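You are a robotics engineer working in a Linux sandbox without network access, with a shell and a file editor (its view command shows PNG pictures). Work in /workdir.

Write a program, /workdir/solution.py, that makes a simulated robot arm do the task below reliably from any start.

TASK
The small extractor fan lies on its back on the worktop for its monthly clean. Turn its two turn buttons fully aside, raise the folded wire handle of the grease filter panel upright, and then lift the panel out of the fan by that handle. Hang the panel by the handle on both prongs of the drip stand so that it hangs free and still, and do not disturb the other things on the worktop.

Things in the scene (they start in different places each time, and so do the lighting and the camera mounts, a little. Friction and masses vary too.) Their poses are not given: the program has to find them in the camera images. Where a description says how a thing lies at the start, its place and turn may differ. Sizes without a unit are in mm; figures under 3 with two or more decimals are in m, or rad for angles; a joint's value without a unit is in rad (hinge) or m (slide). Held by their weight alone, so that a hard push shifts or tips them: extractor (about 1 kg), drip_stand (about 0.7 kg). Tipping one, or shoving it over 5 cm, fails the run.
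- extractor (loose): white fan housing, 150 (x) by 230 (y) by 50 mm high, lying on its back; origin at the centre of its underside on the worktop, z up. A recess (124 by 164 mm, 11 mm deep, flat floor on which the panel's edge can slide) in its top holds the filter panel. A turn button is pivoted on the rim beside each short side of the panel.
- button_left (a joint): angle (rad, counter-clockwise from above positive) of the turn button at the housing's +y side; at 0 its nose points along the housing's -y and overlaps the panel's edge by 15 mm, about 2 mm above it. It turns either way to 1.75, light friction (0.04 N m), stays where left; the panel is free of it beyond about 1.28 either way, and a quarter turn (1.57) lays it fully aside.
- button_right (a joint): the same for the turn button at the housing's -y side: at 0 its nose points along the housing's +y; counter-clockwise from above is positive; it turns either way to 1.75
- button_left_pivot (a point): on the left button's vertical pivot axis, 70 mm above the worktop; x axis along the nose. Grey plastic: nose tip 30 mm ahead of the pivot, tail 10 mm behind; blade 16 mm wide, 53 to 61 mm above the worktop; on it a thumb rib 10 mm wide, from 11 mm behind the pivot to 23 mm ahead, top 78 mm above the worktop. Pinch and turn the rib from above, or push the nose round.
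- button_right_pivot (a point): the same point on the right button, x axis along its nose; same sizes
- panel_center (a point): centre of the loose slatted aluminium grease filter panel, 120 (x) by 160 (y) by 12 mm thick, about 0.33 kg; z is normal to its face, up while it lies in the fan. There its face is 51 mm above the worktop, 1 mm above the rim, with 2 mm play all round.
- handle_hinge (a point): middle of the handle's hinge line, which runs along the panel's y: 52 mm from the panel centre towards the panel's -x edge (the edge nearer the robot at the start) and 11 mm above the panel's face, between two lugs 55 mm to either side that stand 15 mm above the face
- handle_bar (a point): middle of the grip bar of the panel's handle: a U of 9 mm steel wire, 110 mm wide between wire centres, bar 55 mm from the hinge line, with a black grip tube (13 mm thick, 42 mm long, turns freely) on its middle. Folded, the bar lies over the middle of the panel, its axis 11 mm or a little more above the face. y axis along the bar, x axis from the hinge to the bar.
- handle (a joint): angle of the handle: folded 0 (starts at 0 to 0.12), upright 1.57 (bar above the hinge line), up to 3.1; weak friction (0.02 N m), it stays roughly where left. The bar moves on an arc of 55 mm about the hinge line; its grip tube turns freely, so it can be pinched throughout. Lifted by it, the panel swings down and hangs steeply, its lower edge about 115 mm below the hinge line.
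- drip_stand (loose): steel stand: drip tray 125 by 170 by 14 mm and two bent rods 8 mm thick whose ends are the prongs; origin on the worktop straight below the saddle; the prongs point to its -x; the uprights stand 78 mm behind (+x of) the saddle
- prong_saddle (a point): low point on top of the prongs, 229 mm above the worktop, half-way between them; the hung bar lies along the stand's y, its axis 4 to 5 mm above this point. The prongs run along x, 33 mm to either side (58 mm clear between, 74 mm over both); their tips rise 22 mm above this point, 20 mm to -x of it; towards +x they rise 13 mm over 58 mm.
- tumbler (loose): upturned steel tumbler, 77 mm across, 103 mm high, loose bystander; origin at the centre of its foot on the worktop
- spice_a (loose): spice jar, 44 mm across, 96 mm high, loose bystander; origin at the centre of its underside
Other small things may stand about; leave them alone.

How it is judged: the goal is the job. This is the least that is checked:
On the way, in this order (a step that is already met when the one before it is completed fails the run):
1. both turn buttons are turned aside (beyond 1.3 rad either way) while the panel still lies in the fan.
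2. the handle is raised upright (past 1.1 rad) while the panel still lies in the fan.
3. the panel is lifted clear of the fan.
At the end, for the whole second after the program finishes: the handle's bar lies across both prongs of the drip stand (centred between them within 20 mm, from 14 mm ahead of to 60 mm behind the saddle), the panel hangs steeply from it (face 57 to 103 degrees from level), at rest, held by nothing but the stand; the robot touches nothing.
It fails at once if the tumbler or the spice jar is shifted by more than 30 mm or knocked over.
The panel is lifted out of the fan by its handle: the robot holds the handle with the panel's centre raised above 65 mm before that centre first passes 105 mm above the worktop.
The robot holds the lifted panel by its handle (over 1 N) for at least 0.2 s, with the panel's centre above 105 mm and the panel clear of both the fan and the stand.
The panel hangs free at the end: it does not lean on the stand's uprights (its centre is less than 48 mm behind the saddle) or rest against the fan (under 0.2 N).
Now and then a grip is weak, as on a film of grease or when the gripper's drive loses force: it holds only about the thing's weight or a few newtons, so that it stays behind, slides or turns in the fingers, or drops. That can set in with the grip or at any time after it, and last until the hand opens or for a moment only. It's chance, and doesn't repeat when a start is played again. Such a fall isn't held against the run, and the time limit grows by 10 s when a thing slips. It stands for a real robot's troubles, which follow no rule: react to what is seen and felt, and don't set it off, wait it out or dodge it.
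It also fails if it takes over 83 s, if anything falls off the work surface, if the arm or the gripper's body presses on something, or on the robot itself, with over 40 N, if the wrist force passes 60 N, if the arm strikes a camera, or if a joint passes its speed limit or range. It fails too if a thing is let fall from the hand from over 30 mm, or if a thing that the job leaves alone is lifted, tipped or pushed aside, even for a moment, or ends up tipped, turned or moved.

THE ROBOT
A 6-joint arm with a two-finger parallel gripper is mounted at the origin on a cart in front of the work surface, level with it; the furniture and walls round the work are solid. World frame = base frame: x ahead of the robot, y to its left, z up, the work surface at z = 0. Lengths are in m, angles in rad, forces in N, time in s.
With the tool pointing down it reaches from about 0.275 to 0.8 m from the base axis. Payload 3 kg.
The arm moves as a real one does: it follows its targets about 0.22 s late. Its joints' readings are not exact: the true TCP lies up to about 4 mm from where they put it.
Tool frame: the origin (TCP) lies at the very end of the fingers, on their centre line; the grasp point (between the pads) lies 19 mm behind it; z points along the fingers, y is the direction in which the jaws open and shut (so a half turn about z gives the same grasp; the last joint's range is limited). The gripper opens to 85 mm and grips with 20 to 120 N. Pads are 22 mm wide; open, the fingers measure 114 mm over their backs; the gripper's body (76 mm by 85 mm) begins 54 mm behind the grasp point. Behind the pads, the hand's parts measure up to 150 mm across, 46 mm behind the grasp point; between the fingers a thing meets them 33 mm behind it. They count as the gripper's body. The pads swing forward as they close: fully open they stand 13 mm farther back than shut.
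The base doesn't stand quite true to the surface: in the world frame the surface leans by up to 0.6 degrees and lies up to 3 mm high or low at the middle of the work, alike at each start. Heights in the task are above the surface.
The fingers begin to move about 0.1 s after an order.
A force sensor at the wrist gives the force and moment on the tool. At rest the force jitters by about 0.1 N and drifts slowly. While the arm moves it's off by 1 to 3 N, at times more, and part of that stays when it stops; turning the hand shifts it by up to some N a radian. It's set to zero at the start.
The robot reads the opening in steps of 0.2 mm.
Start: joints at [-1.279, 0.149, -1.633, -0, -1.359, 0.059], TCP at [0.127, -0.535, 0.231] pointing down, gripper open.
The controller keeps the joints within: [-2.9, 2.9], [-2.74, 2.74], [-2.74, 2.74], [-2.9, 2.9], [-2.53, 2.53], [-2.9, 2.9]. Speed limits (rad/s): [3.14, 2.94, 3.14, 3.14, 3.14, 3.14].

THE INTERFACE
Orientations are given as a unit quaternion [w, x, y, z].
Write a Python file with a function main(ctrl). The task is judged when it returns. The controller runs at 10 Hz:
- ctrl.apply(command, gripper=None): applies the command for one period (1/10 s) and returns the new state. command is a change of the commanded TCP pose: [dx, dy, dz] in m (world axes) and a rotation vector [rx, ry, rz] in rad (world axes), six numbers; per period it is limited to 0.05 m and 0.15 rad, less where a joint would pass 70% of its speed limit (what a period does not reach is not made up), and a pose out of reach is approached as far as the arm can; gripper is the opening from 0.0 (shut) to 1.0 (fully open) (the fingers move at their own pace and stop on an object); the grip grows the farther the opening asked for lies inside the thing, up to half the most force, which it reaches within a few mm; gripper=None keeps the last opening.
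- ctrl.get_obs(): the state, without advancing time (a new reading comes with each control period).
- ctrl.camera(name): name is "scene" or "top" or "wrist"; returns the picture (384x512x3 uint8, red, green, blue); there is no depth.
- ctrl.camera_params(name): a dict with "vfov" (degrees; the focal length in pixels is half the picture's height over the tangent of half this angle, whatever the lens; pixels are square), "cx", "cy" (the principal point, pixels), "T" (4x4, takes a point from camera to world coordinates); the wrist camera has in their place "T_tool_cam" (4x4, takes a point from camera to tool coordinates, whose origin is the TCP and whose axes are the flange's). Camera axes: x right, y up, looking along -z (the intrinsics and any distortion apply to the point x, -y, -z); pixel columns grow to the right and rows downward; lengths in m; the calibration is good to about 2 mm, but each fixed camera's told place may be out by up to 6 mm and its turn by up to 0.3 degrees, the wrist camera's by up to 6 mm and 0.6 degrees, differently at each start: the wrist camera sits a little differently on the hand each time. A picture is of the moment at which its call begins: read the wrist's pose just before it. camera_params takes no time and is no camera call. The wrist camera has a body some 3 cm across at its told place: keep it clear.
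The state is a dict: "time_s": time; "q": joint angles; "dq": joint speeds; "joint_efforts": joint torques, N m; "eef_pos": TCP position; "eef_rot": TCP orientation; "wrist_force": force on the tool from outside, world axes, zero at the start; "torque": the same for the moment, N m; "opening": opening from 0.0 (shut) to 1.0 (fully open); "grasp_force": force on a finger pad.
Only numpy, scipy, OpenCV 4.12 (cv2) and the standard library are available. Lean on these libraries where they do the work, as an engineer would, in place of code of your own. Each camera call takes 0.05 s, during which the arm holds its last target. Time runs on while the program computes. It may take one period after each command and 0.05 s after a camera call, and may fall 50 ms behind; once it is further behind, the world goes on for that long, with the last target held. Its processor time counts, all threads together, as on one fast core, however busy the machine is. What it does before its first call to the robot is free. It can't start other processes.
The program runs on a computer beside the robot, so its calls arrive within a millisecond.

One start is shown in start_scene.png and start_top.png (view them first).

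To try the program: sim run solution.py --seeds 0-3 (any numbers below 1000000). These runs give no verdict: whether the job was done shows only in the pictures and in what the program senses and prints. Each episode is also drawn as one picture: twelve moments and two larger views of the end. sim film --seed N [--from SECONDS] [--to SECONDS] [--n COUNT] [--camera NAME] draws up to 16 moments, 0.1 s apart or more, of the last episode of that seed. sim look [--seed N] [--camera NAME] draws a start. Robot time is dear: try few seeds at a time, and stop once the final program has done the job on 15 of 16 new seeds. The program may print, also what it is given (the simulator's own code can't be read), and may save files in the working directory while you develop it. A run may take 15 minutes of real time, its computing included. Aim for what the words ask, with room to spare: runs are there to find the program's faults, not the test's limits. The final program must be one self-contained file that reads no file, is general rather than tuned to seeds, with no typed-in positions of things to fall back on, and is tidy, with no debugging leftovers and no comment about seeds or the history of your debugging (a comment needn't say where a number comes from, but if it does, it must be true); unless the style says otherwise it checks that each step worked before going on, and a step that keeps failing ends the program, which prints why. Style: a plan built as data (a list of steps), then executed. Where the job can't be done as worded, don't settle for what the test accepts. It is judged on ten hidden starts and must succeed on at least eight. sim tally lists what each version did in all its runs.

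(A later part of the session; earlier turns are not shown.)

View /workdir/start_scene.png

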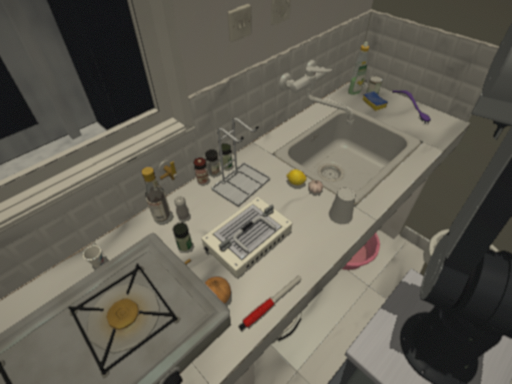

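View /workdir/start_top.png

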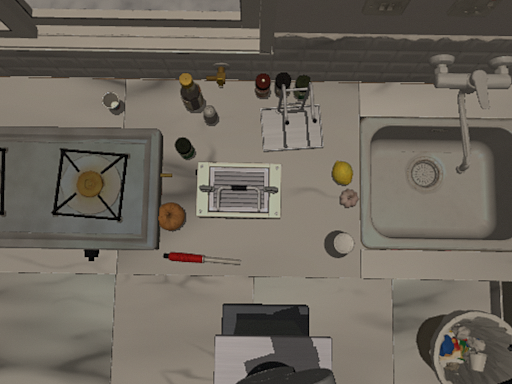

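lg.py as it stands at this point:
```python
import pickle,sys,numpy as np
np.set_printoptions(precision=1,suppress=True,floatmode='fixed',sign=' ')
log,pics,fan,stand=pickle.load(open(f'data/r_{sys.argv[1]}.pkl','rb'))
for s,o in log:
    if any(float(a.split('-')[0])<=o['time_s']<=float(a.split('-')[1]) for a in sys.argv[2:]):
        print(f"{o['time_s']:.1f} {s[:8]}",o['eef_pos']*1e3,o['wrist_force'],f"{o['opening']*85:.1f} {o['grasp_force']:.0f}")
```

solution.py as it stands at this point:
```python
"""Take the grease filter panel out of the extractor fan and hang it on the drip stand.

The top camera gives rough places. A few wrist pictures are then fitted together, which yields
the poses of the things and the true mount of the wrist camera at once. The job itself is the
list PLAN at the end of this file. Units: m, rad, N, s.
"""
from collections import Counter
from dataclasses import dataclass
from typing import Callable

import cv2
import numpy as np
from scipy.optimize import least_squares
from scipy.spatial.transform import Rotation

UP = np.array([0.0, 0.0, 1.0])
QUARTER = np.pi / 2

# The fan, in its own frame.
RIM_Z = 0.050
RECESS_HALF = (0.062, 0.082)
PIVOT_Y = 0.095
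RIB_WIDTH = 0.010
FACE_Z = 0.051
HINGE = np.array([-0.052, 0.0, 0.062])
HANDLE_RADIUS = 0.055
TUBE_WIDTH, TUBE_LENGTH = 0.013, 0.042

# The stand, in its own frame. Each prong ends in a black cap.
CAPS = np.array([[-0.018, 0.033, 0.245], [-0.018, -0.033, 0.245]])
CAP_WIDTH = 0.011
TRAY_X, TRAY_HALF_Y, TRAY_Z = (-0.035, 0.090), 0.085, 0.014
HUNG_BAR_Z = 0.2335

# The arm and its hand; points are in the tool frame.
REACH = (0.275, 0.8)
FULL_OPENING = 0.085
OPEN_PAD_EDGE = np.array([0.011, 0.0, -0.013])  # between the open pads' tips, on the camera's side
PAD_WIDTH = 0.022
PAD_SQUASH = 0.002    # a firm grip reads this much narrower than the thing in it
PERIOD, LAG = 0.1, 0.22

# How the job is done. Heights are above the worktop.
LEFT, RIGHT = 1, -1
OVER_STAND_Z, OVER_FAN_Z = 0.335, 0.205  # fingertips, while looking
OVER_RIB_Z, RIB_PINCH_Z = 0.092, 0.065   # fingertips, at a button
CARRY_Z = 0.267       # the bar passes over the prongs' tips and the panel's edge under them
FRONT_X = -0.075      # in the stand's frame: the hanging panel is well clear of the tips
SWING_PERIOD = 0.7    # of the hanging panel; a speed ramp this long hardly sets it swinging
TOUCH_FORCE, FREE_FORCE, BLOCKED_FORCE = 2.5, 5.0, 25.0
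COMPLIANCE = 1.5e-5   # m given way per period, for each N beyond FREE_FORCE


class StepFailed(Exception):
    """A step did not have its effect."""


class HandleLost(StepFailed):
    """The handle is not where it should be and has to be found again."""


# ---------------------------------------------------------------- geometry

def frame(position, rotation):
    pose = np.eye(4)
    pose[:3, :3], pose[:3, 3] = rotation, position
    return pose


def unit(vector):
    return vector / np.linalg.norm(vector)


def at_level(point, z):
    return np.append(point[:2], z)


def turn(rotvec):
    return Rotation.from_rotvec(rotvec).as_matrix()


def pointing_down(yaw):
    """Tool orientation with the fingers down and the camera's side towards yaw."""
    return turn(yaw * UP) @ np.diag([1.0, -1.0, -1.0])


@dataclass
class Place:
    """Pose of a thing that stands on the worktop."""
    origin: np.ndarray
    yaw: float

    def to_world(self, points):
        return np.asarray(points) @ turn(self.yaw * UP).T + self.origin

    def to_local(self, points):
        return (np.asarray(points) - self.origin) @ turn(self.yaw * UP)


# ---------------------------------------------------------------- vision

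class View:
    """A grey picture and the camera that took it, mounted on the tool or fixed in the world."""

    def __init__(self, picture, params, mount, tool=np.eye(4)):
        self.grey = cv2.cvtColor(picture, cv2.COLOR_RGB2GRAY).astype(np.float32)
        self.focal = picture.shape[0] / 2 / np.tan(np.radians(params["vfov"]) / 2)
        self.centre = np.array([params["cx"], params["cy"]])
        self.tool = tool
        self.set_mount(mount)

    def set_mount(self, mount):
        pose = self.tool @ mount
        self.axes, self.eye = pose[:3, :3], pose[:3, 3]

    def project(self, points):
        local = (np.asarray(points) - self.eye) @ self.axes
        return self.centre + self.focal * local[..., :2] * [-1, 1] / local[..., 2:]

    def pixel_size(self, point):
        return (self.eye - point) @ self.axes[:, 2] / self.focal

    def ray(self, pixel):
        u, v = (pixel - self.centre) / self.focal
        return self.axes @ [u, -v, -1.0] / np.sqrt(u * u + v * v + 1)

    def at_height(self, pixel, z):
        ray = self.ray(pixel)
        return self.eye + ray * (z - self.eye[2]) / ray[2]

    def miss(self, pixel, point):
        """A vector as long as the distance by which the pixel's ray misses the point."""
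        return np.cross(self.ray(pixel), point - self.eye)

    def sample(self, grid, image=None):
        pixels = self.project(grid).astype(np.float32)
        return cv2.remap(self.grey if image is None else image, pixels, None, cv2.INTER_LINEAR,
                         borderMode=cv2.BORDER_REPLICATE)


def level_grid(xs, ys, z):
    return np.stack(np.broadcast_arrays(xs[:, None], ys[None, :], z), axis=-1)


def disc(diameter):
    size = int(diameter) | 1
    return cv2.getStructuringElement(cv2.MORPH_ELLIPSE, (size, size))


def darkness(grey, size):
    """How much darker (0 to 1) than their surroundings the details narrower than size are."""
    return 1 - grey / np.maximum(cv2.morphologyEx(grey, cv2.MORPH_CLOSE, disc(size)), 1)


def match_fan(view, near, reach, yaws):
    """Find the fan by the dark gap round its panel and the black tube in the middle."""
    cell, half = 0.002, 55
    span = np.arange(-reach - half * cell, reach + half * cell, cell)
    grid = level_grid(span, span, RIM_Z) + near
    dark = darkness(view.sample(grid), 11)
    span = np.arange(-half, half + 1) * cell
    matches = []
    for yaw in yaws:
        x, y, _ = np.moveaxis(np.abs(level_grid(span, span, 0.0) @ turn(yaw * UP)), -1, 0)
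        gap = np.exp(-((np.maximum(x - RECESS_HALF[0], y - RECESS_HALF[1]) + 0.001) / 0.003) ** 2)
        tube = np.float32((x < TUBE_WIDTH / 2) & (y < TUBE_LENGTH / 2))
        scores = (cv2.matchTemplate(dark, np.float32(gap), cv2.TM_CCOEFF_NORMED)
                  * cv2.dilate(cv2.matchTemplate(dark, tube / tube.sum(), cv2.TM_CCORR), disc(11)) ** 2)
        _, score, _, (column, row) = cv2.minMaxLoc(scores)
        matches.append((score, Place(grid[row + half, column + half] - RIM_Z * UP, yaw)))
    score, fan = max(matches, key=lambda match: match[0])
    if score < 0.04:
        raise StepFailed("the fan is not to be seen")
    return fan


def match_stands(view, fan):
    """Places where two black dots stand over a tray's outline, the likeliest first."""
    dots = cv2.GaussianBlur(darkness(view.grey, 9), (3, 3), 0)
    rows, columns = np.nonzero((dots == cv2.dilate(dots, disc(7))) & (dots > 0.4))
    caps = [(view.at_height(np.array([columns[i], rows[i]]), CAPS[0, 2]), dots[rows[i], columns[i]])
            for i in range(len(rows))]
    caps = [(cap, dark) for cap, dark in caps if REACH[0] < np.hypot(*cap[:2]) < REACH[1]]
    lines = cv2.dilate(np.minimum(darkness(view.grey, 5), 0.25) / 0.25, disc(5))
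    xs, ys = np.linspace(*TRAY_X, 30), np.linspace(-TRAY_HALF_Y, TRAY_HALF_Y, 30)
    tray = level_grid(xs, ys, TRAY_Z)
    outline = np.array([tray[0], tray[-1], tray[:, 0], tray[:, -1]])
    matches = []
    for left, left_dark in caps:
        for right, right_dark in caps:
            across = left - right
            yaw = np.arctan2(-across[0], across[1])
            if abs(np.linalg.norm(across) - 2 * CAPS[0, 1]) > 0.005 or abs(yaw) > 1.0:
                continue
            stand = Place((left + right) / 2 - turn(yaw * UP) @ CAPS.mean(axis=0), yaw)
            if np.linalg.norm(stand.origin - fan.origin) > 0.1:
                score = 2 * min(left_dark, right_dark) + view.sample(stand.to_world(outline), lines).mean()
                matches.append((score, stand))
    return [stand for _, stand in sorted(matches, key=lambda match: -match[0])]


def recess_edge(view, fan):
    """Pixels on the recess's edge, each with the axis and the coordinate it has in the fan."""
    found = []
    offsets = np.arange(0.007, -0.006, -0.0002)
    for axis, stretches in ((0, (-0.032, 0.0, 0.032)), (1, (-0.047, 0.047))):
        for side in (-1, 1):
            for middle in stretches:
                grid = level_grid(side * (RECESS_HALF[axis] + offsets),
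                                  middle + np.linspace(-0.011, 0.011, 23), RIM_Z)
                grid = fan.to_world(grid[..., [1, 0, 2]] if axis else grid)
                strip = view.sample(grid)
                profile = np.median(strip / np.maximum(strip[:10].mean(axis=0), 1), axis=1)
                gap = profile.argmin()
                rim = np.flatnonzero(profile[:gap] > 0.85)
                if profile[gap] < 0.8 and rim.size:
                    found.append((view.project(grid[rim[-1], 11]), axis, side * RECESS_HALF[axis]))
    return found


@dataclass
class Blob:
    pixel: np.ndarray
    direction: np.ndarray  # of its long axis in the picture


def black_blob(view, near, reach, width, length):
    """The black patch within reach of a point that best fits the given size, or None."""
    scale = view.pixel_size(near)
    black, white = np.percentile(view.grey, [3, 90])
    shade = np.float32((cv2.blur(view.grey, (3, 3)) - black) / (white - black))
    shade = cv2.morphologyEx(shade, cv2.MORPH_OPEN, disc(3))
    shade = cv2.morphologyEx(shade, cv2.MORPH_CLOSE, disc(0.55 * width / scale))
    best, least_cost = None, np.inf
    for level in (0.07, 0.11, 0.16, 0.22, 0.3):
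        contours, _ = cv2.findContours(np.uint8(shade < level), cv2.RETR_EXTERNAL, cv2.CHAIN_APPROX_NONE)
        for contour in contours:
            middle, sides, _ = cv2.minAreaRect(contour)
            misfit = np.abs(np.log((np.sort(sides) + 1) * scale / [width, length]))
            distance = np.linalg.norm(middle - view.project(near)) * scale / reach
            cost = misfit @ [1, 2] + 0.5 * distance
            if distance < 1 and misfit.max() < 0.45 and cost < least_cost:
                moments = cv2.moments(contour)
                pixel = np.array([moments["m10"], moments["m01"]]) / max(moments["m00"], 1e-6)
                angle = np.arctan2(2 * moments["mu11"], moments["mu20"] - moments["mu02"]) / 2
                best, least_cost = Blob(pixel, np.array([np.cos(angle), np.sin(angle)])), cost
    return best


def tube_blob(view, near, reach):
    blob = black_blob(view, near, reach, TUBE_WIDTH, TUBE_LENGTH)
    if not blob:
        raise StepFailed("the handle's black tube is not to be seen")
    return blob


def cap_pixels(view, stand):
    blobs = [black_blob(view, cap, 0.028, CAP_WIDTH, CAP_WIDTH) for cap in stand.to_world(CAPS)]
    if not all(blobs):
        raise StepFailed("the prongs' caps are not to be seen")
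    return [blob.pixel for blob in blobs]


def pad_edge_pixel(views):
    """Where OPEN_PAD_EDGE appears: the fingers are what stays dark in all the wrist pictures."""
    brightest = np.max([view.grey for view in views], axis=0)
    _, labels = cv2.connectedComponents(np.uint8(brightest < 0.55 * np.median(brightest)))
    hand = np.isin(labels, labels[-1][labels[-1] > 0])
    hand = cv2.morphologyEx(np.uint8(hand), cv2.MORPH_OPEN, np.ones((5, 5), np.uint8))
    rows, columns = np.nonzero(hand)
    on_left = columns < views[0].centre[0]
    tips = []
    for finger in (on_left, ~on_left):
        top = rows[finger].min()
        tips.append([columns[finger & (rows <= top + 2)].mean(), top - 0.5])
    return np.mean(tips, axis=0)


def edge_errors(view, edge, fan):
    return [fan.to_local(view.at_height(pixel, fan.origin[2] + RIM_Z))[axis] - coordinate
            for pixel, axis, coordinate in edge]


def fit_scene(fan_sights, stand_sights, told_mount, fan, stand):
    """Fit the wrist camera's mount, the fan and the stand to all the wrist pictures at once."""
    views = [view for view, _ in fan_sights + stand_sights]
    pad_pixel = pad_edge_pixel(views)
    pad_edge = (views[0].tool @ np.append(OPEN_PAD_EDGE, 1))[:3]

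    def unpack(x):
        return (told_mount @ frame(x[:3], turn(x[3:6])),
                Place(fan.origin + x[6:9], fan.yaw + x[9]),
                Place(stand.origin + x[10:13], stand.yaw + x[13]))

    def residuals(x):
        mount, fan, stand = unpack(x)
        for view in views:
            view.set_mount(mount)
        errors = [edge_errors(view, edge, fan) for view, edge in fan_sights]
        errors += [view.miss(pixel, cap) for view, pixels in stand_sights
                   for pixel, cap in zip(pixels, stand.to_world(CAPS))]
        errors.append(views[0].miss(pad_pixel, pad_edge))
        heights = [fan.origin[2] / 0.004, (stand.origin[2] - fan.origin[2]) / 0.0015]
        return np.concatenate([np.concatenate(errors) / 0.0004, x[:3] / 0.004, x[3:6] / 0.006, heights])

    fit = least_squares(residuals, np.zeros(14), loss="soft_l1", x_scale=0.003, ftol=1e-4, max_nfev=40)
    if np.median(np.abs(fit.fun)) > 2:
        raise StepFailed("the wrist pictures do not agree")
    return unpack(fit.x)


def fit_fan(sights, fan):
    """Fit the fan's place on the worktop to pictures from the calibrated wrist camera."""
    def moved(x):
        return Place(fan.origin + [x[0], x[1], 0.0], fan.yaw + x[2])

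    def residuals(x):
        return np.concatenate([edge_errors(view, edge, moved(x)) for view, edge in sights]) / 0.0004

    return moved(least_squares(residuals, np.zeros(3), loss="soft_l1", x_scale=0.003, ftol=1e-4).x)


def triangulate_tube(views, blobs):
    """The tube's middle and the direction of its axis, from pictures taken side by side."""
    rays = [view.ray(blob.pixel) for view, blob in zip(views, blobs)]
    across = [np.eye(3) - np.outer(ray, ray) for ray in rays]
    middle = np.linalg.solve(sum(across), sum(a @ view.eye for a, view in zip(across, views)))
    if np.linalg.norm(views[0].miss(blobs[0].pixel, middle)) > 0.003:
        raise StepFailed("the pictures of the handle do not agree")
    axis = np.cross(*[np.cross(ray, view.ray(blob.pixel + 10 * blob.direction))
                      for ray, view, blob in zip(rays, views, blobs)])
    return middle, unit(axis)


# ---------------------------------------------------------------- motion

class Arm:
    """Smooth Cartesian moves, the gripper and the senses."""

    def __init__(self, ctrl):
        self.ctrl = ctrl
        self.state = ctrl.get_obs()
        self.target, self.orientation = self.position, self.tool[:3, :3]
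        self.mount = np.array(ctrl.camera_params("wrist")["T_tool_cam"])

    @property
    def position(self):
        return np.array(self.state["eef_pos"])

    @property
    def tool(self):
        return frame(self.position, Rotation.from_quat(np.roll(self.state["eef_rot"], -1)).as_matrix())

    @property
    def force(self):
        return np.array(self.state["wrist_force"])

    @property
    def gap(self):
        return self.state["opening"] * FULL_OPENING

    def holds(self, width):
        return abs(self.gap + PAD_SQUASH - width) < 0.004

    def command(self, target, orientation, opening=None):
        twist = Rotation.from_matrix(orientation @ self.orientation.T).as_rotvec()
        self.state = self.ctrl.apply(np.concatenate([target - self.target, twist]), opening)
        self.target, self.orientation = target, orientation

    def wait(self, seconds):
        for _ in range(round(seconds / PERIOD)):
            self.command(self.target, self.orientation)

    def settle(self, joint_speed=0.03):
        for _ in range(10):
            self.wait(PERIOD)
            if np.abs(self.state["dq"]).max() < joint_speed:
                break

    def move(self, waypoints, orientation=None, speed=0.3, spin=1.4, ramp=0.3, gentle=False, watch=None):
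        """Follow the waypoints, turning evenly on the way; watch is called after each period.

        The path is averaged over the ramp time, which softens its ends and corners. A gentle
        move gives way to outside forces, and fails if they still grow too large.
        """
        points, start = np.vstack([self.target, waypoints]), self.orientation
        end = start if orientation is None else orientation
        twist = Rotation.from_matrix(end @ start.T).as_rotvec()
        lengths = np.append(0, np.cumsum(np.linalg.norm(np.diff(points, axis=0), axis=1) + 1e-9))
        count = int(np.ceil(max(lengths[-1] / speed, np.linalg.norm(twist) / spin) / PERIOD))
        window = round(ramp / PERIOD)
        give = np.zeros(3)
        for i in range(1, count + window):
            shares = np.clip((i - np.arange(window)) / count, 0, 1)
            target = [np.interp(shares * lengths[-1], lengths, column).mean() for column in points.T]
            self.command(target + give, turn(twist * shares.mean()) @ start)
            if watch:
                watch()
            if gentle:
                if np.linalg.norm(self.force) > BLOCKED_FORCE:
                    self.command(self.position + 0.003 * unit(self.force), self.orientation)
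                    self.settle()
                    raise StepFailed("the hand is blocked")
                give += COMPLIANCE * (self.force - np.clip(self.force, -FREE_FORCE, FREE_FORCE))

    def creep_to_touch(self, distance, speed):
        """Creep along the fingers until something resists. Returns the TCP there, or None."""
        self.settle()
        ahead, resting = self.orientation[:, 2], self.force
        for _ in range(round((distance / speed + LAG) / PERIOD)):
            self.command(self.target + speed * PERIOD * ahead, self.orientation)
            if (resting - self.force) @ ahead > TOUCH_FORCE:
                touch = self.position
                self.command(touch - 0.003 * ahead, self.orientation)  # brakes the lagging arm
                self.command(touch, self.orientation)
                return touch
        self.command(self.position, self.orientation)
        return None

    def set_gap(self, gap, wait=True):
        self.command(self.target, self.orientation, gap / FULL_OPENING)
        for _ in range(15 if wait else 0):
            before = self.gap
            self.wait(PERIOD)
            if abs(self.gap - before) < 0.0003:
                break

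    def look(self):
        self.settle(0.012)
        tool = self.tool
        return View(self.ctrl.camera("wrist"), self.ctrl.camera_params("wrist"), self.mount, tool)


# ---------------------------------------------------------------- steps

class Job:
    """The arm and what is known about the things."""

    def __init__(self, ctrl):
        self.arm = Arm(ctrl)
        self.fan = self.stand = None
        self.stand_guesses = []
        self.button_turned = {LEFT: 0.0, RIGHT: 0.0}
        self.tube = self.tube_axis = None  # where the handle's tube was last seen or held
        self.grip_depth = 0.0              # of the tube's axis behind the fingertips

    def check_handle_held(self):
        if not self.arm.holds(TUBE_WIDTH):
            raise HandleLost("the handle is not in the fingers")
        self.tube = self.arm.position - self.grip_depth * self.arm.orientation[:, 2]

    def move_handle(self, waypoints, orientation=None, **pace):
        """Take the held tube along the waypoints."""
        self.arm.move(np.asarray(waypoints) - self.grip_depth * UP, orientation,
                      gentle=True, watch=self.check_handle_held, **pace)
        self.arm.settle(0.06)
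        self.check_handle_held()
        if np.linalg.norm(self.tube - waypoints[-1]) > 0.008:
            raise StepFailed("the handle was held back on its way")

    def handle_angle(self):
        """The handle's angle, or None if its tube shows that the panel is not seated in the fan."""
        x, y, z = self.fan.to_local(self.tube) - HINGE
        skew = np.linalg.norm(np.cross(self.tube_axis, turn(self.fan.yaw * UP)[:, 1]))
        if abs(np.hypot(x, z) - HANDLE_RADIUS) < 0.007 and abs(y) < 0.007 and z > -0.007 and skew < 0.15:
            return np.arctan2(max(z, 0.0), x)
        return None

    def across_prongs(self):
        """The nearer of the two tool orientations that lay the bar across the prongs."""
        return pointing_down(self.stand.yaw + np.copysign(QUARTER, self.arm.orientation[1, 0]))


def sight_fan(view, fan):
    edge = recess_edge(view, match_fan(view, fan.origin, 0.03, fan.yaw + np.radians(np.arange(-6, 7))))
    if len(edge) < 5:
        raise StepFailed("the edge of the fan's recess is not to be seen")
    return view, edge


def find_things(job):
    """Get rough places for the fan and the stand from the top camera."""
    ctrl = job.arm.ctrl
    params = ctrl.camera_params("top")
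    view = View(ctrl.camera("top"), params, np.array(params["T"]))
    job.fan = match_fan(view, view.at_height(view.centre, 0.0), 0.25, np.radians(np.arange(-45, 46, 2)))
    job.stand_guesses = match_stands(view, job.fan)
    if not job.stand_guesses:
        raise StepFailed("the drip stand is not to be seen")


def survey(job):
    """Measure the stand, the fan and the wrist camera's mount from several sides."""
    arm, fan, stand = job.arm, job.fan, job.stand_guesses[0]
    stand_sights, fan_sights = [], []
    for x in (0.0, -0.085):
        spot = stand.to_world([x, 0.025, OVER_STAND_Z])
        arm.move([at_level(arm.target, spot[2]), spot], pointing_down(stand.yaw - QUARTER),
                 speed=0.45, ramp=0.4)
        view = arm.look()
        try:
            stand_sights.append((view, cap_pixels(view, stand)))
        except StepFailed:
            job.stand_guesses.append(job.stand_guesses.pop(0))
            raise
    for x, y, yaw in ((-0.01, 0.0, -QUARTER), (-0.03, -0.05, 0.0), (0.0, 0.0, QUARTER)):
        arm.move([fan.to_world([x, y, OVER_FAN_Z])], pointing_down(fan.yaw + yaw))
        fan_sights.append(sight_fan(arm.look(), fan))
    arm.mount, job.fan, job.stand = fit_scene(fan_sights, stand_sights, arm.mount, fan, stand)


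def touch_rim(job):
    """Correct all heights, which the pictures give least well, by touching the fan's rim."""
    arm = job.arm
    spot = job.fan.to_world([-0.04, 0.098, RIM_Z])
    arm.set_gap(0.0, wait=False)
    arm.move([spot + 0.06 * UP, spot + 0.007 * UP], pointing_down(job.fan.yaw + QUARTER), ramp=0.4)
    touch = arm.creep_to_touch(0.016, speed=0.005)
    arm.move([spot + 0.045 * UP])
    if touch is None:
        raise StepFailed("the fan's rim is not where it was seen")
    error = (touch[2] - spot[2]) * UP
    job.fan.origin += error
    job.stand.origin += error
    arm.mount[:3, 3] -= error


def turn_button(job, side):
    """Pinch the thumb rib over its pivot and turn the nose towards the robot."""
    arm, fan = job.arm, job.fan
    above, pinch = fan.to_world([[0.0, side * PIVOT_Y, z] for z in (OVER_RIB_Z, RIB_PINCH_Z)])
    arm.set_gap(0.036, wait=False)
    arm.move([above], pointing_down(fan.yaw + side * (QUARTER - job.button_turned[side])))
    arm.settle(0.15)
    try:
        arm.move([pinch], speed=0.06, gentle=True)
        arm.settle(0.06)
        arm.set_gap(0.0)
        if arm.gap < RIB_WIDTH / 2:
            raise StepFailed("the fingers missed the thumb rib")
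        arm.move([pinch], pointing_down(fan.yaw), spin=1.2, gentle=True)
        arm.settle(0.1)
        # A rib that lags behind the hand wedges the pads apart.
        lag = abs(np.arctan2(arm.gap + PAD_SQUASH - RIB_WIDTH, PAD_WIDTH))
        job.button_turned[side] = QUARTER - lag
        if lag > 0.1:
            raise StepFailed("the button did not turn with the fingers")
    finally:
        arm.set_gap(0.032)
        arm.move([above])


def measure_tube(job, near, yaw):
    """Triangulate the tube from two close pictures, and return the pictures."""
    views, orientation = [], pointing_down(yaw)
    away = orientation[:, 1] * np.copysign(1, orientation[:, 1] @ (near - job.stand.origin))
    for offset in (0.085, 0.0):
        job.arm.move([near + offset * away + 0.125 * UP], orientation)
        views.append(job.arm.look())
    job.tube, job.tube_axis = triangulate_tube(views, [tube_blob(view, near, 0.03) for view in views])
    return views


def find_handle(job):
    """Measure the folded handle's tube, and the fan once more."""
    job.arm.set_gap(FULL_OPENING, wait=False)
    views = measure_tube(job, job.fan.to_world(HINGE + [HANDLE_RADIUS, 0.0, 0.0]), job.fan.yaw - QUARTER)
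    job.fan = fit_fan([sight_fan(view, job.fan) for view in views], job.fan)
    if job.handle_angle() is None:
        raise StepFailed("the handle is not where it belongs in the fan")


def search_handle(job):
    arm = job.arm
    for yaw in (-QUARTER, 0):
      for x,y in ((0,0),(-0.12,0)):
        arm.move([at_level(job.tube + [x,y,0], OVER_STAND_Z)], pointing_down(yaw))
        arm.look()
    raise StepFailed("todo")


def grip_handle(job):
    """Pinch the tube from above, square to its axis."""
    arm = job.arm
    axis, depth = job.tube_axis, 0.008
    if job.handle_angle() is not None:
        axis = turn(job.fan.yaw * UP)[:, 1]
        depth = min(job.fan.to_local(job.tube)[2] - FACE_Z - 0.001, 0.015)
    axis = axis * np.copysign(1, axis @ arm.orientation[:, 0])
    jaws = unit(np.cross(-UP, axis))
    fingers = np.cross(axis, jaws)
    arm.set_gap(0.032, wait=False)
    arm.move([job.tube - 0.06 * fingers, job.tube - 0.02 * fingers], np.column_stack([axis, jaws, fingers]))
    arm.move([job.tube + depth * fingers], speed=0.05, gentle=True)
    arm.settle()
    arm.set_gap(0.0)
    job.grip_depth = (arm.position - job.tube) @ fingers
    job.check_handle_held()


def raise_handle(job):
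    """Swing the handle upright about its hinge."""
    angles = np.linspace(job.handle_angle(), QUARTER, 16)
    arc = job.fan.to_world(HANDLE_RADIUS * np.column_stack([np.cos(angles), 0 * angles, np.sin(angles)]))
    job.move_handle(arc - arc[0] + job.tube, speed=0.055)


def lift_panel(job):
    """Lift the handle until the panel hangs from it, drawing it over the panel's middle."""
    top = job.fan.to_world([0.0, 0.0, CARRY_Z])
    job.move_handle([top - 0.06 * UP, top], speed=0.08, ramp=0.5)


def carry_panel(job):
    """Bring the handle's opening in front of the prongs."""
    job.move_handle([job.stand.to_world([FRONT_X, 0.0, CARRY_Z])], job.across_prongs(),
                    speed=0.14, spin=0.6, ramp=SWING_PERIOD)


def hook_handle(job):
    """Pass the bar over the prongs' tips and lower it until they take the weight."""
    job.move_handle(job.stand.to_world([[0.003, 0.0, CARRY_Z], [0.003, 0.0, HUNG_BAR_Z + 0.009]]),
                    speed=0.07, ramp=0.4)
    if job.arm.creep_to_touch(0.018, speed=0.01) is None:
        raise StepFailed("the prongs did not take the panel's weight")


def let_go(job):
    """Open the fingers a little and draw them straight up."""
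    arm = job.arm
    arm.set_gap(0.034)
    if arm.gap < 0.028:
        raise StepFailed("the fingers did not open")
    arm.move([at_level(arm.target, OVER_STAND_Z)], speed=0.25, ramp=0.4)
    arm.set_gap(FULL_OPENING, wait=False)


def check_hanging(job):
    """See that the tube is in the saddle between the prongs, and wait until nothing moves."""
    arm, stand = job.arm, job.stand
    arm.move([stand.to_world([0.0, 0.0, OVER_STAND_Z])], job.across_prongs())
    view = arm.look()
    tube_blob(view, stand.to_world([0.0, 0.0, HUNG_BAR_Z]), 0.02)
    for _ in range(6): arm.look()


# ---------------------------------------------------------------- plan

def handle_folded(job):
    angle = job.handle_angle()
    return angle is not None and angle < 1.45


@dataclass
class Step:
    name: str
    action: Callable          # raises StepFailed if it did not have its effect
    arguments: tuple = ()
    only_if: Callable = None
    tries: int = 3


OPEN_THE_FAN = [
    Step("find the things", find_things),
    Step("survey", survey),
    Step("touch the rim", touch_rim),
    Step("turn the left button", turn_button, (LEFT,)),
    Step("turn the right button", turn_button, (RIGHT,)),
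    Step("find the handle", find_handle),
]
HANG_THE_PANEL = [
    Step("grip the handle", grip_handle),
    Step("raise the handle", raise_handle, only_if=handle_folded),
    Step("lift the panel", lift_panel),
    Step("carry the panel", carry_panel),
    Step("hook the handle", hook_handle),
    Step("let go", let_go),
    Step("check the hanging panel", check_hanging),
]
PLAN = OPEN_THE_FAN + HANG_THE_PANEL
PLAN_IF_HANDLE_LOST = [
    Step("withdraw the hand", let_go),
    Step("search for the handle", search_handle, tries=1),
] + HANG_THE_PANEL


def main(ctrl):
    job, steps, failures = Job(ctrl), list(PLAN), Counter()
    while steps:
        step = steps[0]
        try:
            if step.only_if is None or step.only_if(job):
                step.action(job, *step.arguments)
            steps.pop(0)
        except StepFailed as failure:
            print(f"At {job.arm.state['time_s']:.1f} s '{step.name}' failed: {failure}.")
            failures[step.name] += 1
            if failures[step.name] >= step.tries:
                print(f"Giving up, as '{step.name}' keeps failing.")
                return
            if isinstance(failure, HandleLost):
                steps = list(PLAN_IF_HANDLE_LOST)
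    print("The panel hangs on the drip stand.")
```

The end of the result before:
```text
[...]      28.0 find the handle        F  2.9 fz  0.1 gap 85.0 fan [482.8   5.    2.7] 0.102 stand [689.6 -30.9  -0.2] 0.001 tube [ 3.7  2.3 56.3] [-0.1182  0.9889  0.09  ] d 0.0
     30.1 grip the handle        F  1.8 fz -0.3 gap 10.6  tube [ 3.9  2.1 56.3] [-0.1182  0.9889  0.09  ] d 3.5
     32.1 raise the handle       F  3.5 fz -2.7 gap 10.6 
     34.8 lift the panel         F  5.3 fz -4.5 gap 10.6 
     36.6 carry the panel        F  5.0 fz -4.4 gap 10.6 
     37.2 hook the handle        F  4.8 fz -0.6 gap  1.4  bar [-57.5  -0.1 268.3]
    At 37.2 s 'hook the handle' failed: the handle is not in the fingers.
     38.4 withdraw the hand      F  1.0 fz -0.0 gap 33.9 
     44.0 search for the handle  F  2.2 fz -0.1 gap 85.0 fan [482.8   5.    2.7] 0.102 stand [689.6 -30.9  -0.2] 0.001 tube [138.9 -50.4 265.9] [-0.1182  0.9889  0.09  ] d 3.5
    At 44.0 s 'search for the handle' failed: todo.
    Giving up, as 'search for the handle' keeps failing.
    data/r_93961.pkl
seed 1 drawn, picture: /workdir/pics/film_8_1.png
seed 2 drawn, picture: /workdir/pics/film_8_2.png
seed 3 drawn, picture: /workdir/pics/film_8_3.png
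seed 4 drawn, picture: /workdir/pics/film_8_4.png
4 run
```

```bash
cd /workdir; cat > t5.py <<'E'
from solution import *
import pickle,sys
np.set_printoptions(precision=2,suppress=True,linewidth=160)
def pose(o): return frame(o['eef_pos'],Rotation.from_quat(o['eef_rot'],scalar_first=True).as_matrix())
R=[];S=[]
for n in (91771,78044,93294,93961):
    log,pics,fan,stand=pickle.load(open(f'data/r_{n}.pkl','rb')); fan=Place(*fan)
    M=pics[-1][5]; r=[]
    for s,n,o,p,im,_ in pics[6:8]:
        v=View(im,p,M,pose(o)); b=tube_blob(v,fan.to_world([0.003,0,.062]),.03)
        c=cv2.resize(cv2.getRectSubPix(im,(100,100),tuple(b.pixel)),None,fx=4,fy=4,interpolation=cv2.INTER_NEAREST)[...,::-1]; c=np.uint8((c/255)**.5*255).copy()
        cv2.line(c,tuple((200-150*b.direction).astype(int)),tuple((200+150*b.direction).astype(int)),(0,0,255)); cv2.circle(c,(200,200),3,(0,255,0)); r.append(c)
    R.append(np.vstack(r))
    q=[p[4][...,::-1] for p in pics if p[0].startswith('search')]
    if q:S.append(np.hstack([q[0],q[1],q[3],cv2.resize(pics[-2][4][110:302,130:386,::-1],(512,384))]))
cv2.imwrite('m.png',np.hstack(R)); cv2.imwrite('m0.png',np.vstack(S))
E
python3 t5.py; python3 t4.py 78044; python3 lg.py 78044 15.6-18.2
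```

View /workdir/m.png

View /workdir/m0.png

```text
[[ 999.98   -3.56    4.43   -1.77]
 [   3.55  999.99    0.73    3.28]
 [  -4.43   -0.72  999.99   -3.7 ]
 [   0.      0.      0.   1000.  ]]
survey [ 6.36  2.4   3.38 11.83] [-0.7  -0.65  0.23  0.28  0.82  1.68  0.05 -2.12] [ 6.93  2.66 63.  ] [ 4.16  8.78  5.96  0.94 -1.42  2.78]
survey [4.52 1.7  4.92 9.05] [-0.63 -0.31 -0.48  0.18  0.5   0.82  3.61 -0.2  -1.21] [ 6.05  2.14 63.  ] [ 2.29 -8.03 -7.23  0.95  3.29 -1.3 ]
survey [ 1.08  0.87 -0.01  6.73] [-0.55 -0.41 -0.27  0.44  0.58  0.22  0.25  0.77 -0.26 -0.74] [ 4.46  1.76 63.  ] [-7.55 -5.53 -9.66 -0.22  5.26 -1.59]
survey [ 0.92  0.23 -0.16  6.73] [-0.55 -0.41 -0.77  0.6   0.74  0.38  0.46  0.98 -0.34 -1.32] [ 3.63  0.9  63.  ] [ -0.01  -1.33  -0.68   0.86   0.92 -10.92]
survey [ 0.9   1.09 -0.16  9.85] [-0.54 -0.64 -0.25  0.13  0.52  0.91  3.8  -0.27 -0.99] [ 3.93 -0.14 63.  ] [ 1.47  2.22  2.41 -0.7   0.02 -0.4 ]
find the handle [-0.9   0.09 -0.52 -0.62] [-0.49 -0.54 -0.59  0.59  0.54  0.49  0.39  1.04 -0.34 -1.19] [ 1.    0.22 63.  ] [ 9.56 -0.64 -3.27  1.15  0.11  5.66]
find the handle [ 1.13 -0.02  0.12 -0.72] [-0.13 -0.18 -0.24  0.24  0.18  0.13  0.13  0.29 -0.05 -0.38] [ 4.29  0.97 63.  ] [-7.71 10.88 10.89  1.04  3.41 -2.19]
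15.6 turn the [ 483.1  134.5   76.3] [-0.4 -0.2  0.5] 36.0 0
15.7 turn the [ 482.1  134.2   72.1] [-0.1  0.1  0.2] 36.0 0
15.8 turn the [ 481.9  134.1   70.0] [-0.3  0.5  0.1] 36.0 0
15.9 turn the [ 481.9  134.0   69.3] [-0.2  0.6  0.1] 22.9 0
16.0 turn the [ 481.8  134.0   69.1] [-6.0 -0.7 15.7] 8.3 51
16.1 turn the [ 481.8  134.0   69.1] [-3.3 -0.5 16.2] 8.1 62
16.2 turn the [ 481.8  134.0   69.1] [-3.1 -0.4 16.2] 8.1 62
16.3 turn the [ 481.8  134.0   69.1] [-3.0 -0.2 16.6] 8.1 62
16.4 turn the [ 481.8  134.0   69.1] [-2.8 -0.8 16.1] 8.1 63
16.5 turn the [ 481.8  134.0   69.1] [-3.3 -1.2 16.6] 8.1 63
16.6 turn the [ 481.8  134.0   69.1] [-3.9 -0.2 16.2] 8.1 63
16.7 turn the [ 481.8  134.0   69.1] [-5.0 -0.6 16.1] 8.1 63
16.8 turn the [ 481.8  134.0   69.1] [-4.6 -0.6 16.9] 8.1 63
16.9 turn the [ 481.8  134.0   69.1] [-4.5 -0.9 18.8] 8.1 63
17.0 turn the [ 481.8  134.0   69.1] [-3.9  0.1 16.9] 8.1 63
17.1 turn the [ 481.8  134.0   69.1] [-5.2  1.4 17.0] 8.1 63
17.2 turn the [ 481.8  134.0   69.1] [-6.4  1.4 16.7] 8.1 63
17.3 turn the [ 481.8  134.0   69.1] [-5.5  1.4 18.0] 8.1 63
17.4 turn the [ 481.8  134.1   69.1] [-5.9  2.3 17.5] 8.1 63
17.5 turn the [ 481.8  134.0   69.1] [-5.9  1.7 16.7] 8.1 63
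17.6 turn the [ 481.8  134.1   69.1] [-5.3  1.9 18.6] 8.1 63
17.7 turn the [ 481.8  134.1   69.1] [-6.2  1.6 17.0] 8.1 63
17.8 turn the [ 481.8  134.1   69.1] [-6.0  3.0 17.6] 8.1 63
17.9 turn the [ 481.8  134.1   69.1] [-6.4  2.5 17.8] 8.1 63
18.0 turn the [ 481.8  134.1   69.1] [-6.3  2.7 17.7] 8.1 63
18.1 turn the [ 481.8  134.1   69.1] [-4.6  2.8 16.9] 8.1 63
```

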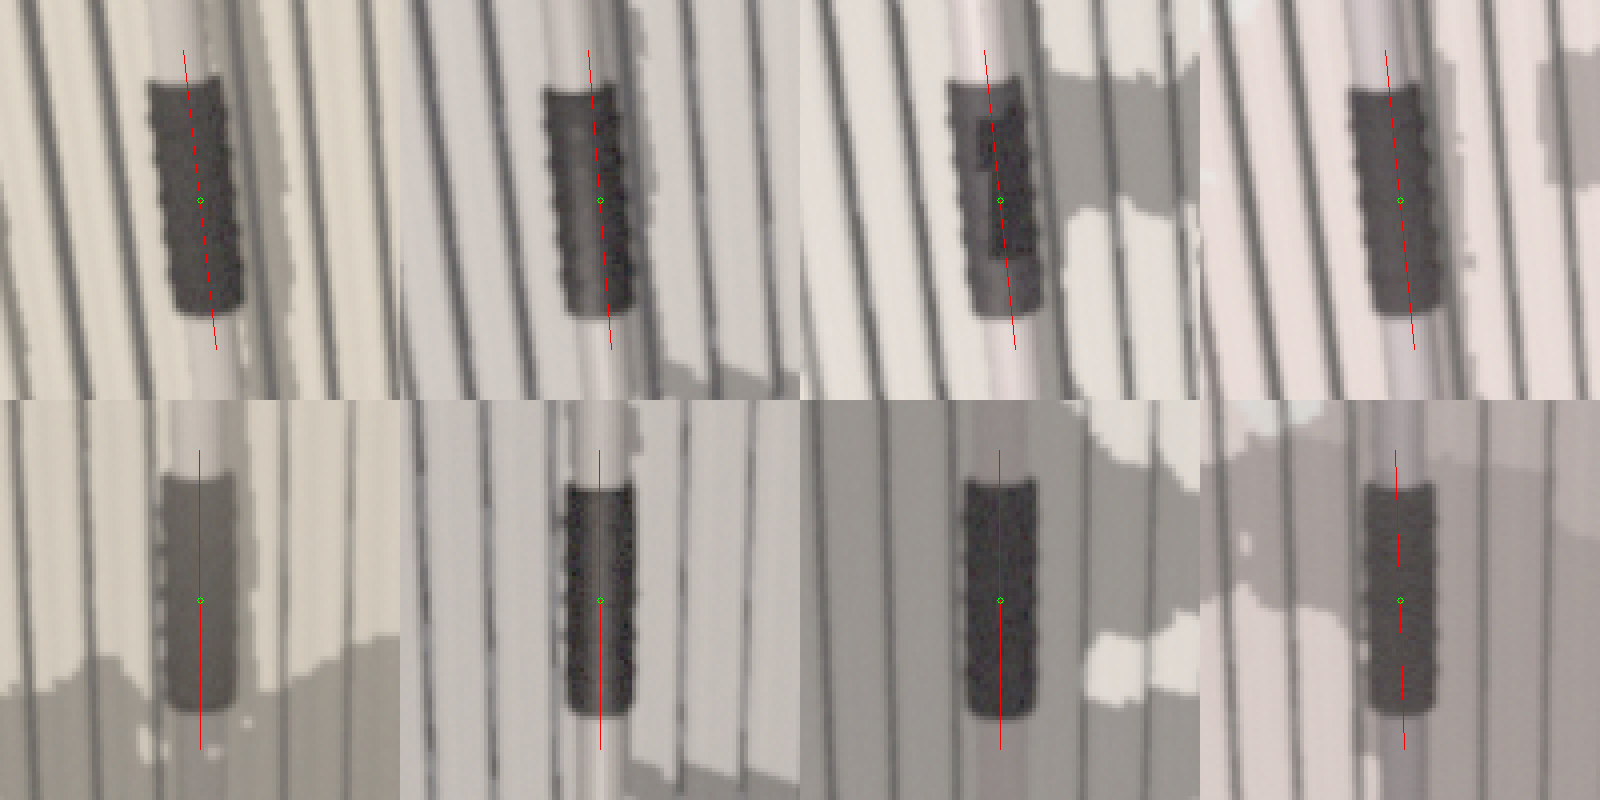

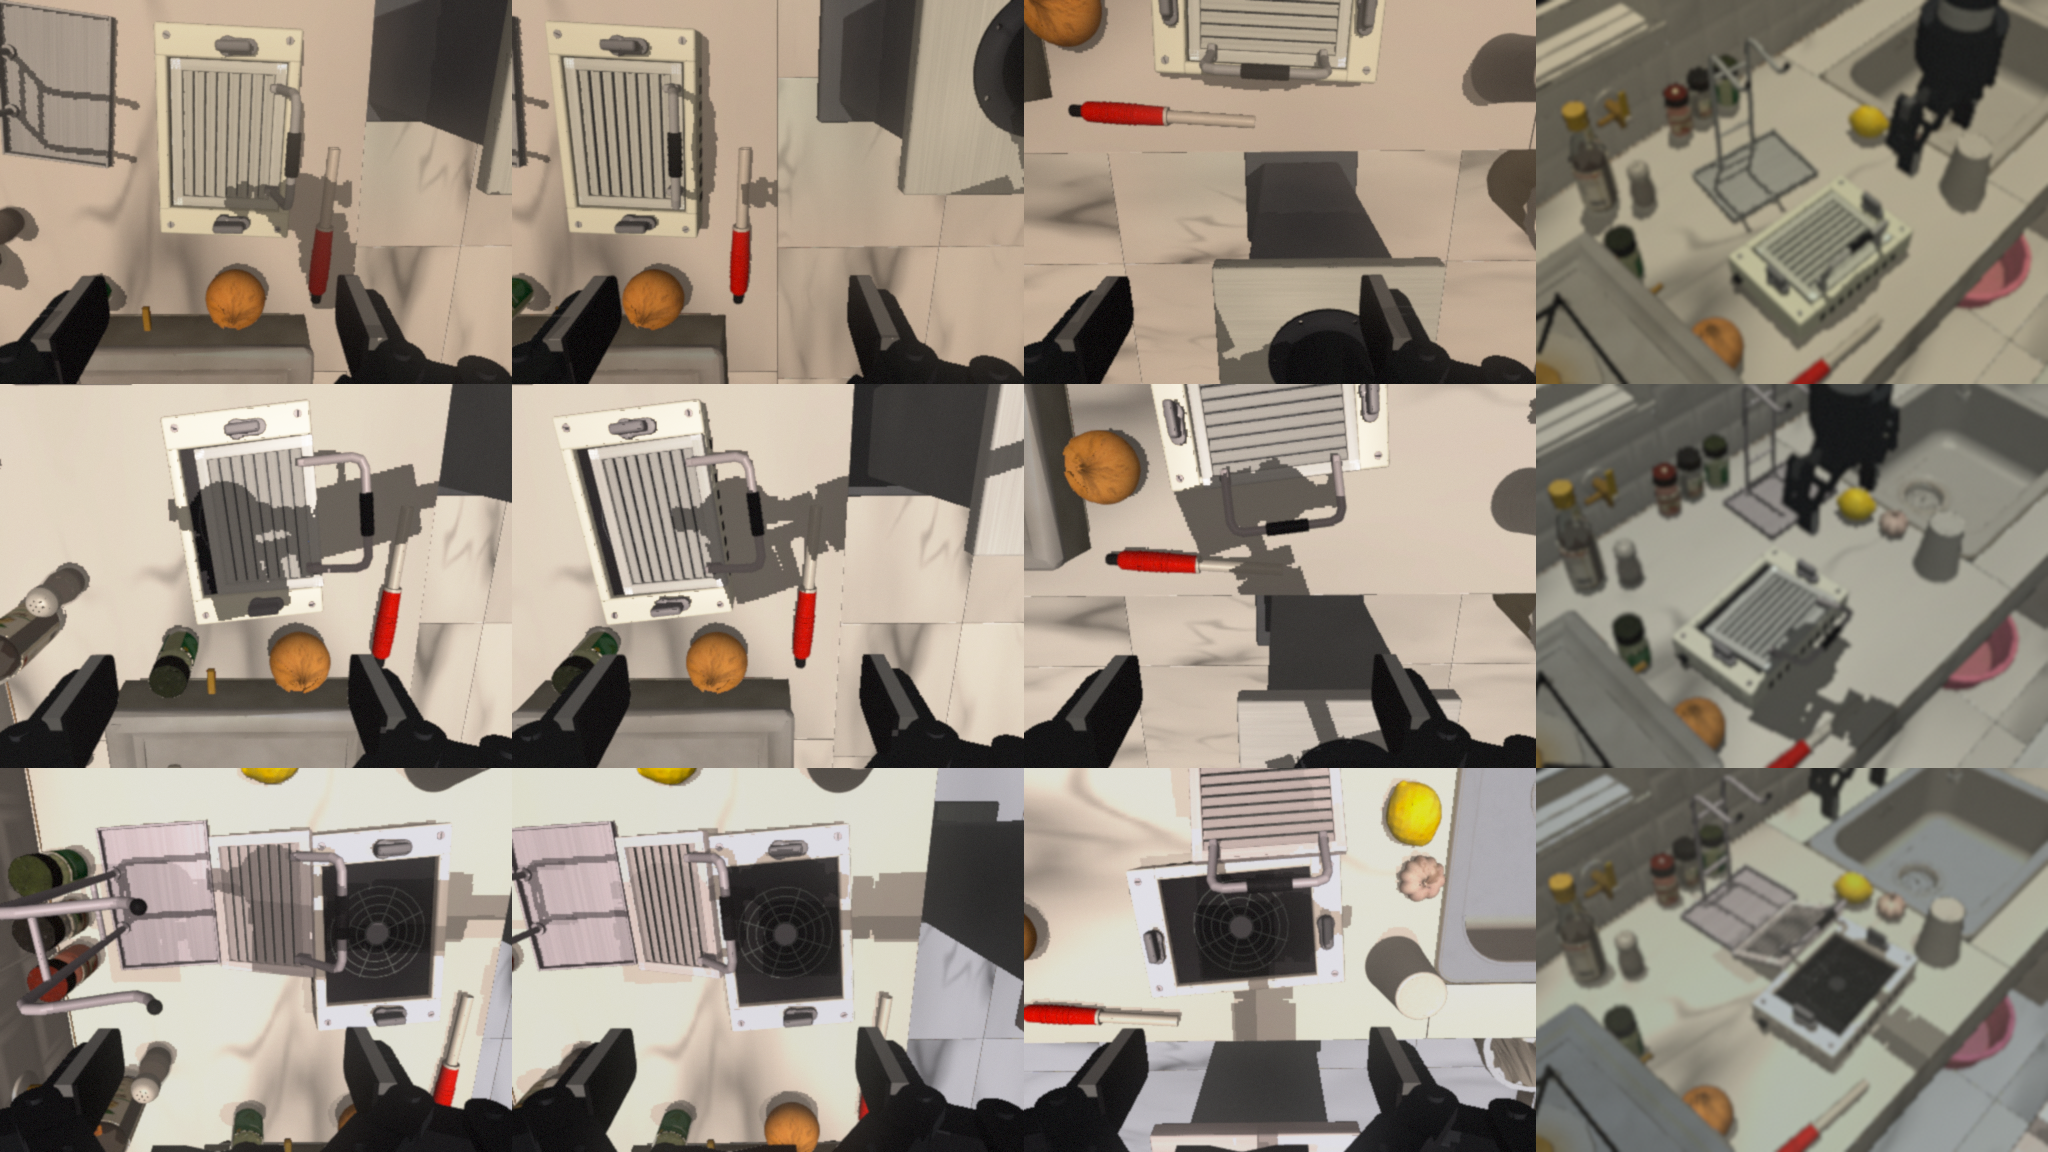

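```bash
cd /workdir; python3 - <<'E'
s=open('solution.py').read()
def cut(a,b,new):
    global s
    i=s.index(a); j=s.index(b,i); s=s[:i]+new+s[j:]
def rep(a,b):
    global s
    assert s.count(a)==1,(a,s.count(a)); s=s.replace(a,b)
rep("import least_squares","import differential_evolution, least_squares")
rep('''        self.focal = picture''','''        brightness = cv2.GaussianBlur(picture.max(axis=2).astype(np.float32), (3, 3), 0)
        black, white = np.percentile(brightness[::4, ::4], [3, 90])
        self.shade = np.float32(np.maximum(brightness - black, 0) / (white - black))  # 0 black, 1 white
        self.focal = picture''')
rep('"""A grey picture and','"""A picture and')
cut("    def sample(self","def level_grid",'''    def sample(self, image, points):
        """The values of an image the size of the picture where the points appear."""
        return map_coordinates(image.T, np.moveaxis(self.project(points), -1, 0), order=1, mode="nearest")


''')
rep("from scipy.optimize","from scipy.ndimage import map_coordinates\nfrom scipy.optimize")
rep("darkness(view.sample(grid), 11)","darkness(view.sample(view.grey, grid), 11)")
rep("view.sample(stand.to_world(outline), lines)","view.sample(lines, stand.to_world(outline))")
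rep("strip = view.sample(grid)","strip = view.sample(view.grey, grid)")
cut("@dataclass\nclass Blob","def pad_edge_pixel",'''def cap_pixel(view, near):
    """The middle of the black patch near a point that best fits a prong's cap."""
    scale = view.pixel_size(near)
    shade = cv2.morphologyEx(view.shade, cv2.MORPH_OPEN, disc(3))
    shade = cv2.morphologyEx(shade, cv2.MORPH_CLOSE, disc(0.55 * CAP_WIDTH / scale))
    patches = []
    for level in (0.07, 0.11, 0.16, 0.22, 0.3):
        contours, _ = cv2.findContours(np.uint8(shade < level), cv2.RETR_EXTERNAL, cv2.CHAIN_APPROX_NONE)
        for middle, sides, _ in map(cv2.minAreaRect, contours):
            misfit = np.abs(np.log((np.array(sides) + 1) * scale / CAP_WIDTH))
            distance = np.linalg.norm(middle - view.project(near)) * scale / 0.028
            if distance < 1 and misfit.max() < 0.45:
                patches.append((misfit.sum() + 0.4 * distance, middle))
    if not patches:
        raise StepFailed("the prongs' caps are not to be seen")
    return np.array(min(patches)[1])


''')
cut("def triangulate_tube","# ---------------------------------------------------------------- motion",'''def direction(yaw, pitch):
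    return np.stack([np.cos(yaw) * np.cos(pitch), np.sin(yaw) * np.cos(pitch), np.sin(pitch)], axis=-1)


def bar_scores(views, middles, axes, slack):
    """How well (0 to 1) each pose of the handle's bar fits the pictures, give or take the slack.

    The tube must be black, and show a step to something lighter at its ends and sides, and the
    wire must show an outline beyond both ends.
    """
    signs = np.array([-1.0, 1.0])[:, None, None, None]
    on_tube = middles + np.linspace(-0.017, 0.017, 6)[:, None, None] * axes
    on_wire = middles + np.array([-0.038, -0.033, -0.027, 0.027, 0.033, 0.038])[:, None, None] * axes
    total = 0.0
    for view in views:
        def step(points, outwards):
            inner, outer = view.sample(view.shade, [points - slack * outwards, points + slack * outwards])
            return np.tanh(3 * (outer - inner) / (outer + inner + 0.3))

        sideways = unit(np.cross(axes, view.eye - middles))
        facing = middles + 0.0055 * np.cross(sideways, axes)
        ends = step(facing + signs * axes * TUBE_LENGTH / 2, signs * axes).min(axis=(0, 1))
        sides = step(on_tube + signs * sideways * TUBE_WIDTH / 2, signs * sideways).mean(axis=1).min(axis=0)
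        wire = np.abs(step(on_wire + signs * sideways * WIRE_WIDTH / 2, signs * sideways)).mean(axis=(0, 1))
        light = np.maximum(view.sample(view.shade, on_tube) - BLACK, 0).mean(axis=0)
        total = total + (ends + sides + wire) / 3 - light
    return total / len(views)


def fit_bar(views, near, yaw, reach, twist):
    """The tube's middle and axis, and their score, within reach (x, y, z) and twist of a guess."""
    guess, spread = np.append(near, [yaw, 0.0]), np.append(reach, twist)
    fit = differential_evolution(lambda x: -bar_scores(views, x[:3].T, direction(x[3], x[4]), 0.0012),
                                 np.column_stack([guess - spread, guess + spread]), popsize=24, maxiter=45,
                                 tol=0.003, polish=False, vectorized=True, updating="deferred", rng=0)
    return fit.x[:3], direction(*fit.x[3:]), -fit.fun


def search_bar(views, centre):
    """As fit_bar, for a bar that may lie anyhow, up to 0.2 m to each side of the centre."""
    span = np.arange(-0.2, 0.2, 0.004)
    points = np.reshape([level_grid(span, span, z) for z in np.arange(0.005, 0.2, 0.01)], (-1, 3))
    points += at_level(centre, 0.0)
    for view in views:
        points = points[view.sample(view.shade, points) < BLACK]
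    axes = direction(*np.meshgrid(np.arange(0, np.pi, 0.13), [-0.35, 0.0, 0.35])).reshape(-1, 3)
    middles, axes = np.repeat(points, len(axes), axis=0), np.tile(axes, (len(points), 1))
    for view in views:
        for end in (-1, 1):
            wire = view.sample(view.shade, middles + end * 0.029 * axes)
            middles, axes, wire = middles[wire > 0.1], axes[wire > 0.1], wire[wire > 0.1]
            keep = view.sample(view.shade, middles + end * 0.014 * axes) < np.minimum(wire - 0.05, BLACK)
            middles, axes = middles[keep], axes[keep]
    scores = bar_scores(views, middles, axes, 0.003)
    fits = [(centre, UP, 0.0)]
    while len(scores) and len(fits) <= 3:
        middle, axis = middles[scores.argmax()], axes[scores.argmax()]
        fits.append(fit_bar(views, middle, np.arctan2(axis[1], axis[0]), [0.006, 0.006, 0.015], [0.2, 0.7]))
        far = np.linalg.norm(middles - middle, axis=1) > 0.02
        middles, axes, scores = middles[far], axes[far], scores[far]
    return max(fits, key=lambda fit: fit[2])


''')
rep("return vector / np.linalg.norm(vector)","return vectors / np.linalg.norm(vectors, axis=-1, keepdims=True)")
rep("def unit(vector)","def unit(vectors)")
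rep("TUBE_WIDTH, TUBE_LENGTH = 0.013, 0.042","TUBE_WIDTH, TUBE_LENGTH, WIRE_WIDTH = 0.013, 0.042, 0.009")
rep("\n\nclass StepFailed","BLACK = 0.25          # the lightest shade that the tube may have\nBAR_SEEN = 0.3        # the least score at which the handle's bar counts as seen\n\n\nclass StepFailed")
open('solution.py','w').write(s)
E
cat > t6.py <<'E'
from solution import *
import solution,pickle,sys,time,glob
np.set_printoptions(precision=2,suppress=True,linewidth=160)
def pose(o): return frame(o['eef_pos'],Rotation.from_quat(o['eef_rot'],scalar_first=True).as_matrix())
fb=solution.fit_bar
def spy(*a):
    r=fb(*a); print('      cand',fan.to_local(r[0])*1e3,r[1],round(r[2],2)); return r
solution.fit_bar=spy
for n in sys.argv[1:]:
    log,pics,fan,stand=pickle.load(open(f'data/r_{n}.pkl','rb')); fan=Place(*fan); stand=Place(*stand)
    M=pics[-1][5]; G=lambda k:[View(im,p,M,pose(o)) for s,_,o,p,im,_ in pics if s.startswith(k)]
    V=G('find the h')[:2]; t=time.process_time()
    for v in V: v.eye=v.eye+fan.origin-fit_fan([sight_fan(v,fan)],fan).origin
    m,a,sc=fb(V,fan.to_world([.003,0,.065]),fan.yaw+QUARTER,[.006,.006,.012],[.05,.05]); print(n,fan.to_local(m)*1e3,a,round(sc,2),round(time.process_time()-t,2))
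    V=G('survey')[2:5]
    for v in V: v.eye=v.eye+fan.origin-fit_fan([sight_fan(v,fan)],fan).origin
    m,a,sc=fb(V,fan.to_world([.003,0,.065]),fan.yaw+QUARTER,[.006,.006,.012],[.05,.05]); print('  survey',fan.to_local(m)*1e3,a,round(sc,2))
    V=G('search')[:2]
    if V:
        t=time.process_time(); m,a,sc=search_bar(V,V[0].tool[:3,3]-[.08,0,0]); print('  search',fan.to_local(m)*1e3,a,round(sc,2),round(time.process_time()-t,2))
    V=G('check')[:1]
    if V:
        m,a,sc=fb(V,stand.to_world([0,0,HUNG_BAR_Z]),stand.yaw+QUARTER,[.015,.015,.003],[.1,.05]); print('  hung',stand.to_local(m)*1e3,sc)
E
python3 t6.py 91995 91771 78044 93294 93961
```

```text
91995 [ 3.53  1.06 62.85] [ 0.04  1.   -0.04] 0.74 0.24
  survey [ 2.82  0.07 64.94] [ 0.06  1.   -0.05] 0.66
  hung [  3.81  -1.31 230.53] 0.7093564867973328
91771 [ 3.11 -0.3  65.68] [ 0.08  1.   -0.05] 0.61 0.24
  survey [ 1.74 -0.46 67.26] [ 0.02  1.   -0.05] 0.65
      cand [-65.47   0.13 110.96] [ 0.06  1.   -0.01] 0.6
      cand [-66.1    2.92 106.89] [0.08 0.92 0.39] 0.55
      cand [-66.88  -1.67 117.06] [ 0.07  0.99 -0.07] 0.58
  search [-65.47   0.13 110.96] [ 0.06  1.   -0.01] 0.6 1.47
78044 [ 2.81  0.74 59.71] [ 0.1   0.99 -0.05] 0.69 0.22
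  survey [ 2.92 -0.46 63.43] [ 0.12  0.99 -0.01] 0.67
93294 [ 1.77 -1.34 68.65] [-0.1   0.99 -0.05] 0.65 0.21
  survey [ 2.25 -0.41 66.03] [-0.13  0.99 -0.05] 0.61
      cand [-115.64   -2.2    85.52] [-0.12  0.99  0.02] 0.68
      cand [ 55.62 -13.08  39.68] [-0.02  0.98 -0.22] 0.51
      cand [55.   29.73 40.49] [ 0.07  0.92 -0.39] 0.45
  search [-115.64   -2.2    85.52] [-0.12  0.99  0.02] 0.68 3.0
93961 [ 2.07  0.4  59.64] [-0.1   0.99  0.01] 0.68 0.22
  survey [ 2.4  -0.36 63.81] [-0.12  0.99 -0.05] 0.67
      cand [ 50.04 -39.48 107.3 ] [-0.08  1.   -0.05] 0.51
      cand [ 25.21 -77.26 112.92] [ 0.79  0.57 -0.23] 0.31
      cand [ 49.99 -39.37 106.96] [-0.08  1.   -0.04] 0.51
  search [ 49.99 -39.37 106.96] [-0.08  1.   -0.04] 0.51 2.24
```

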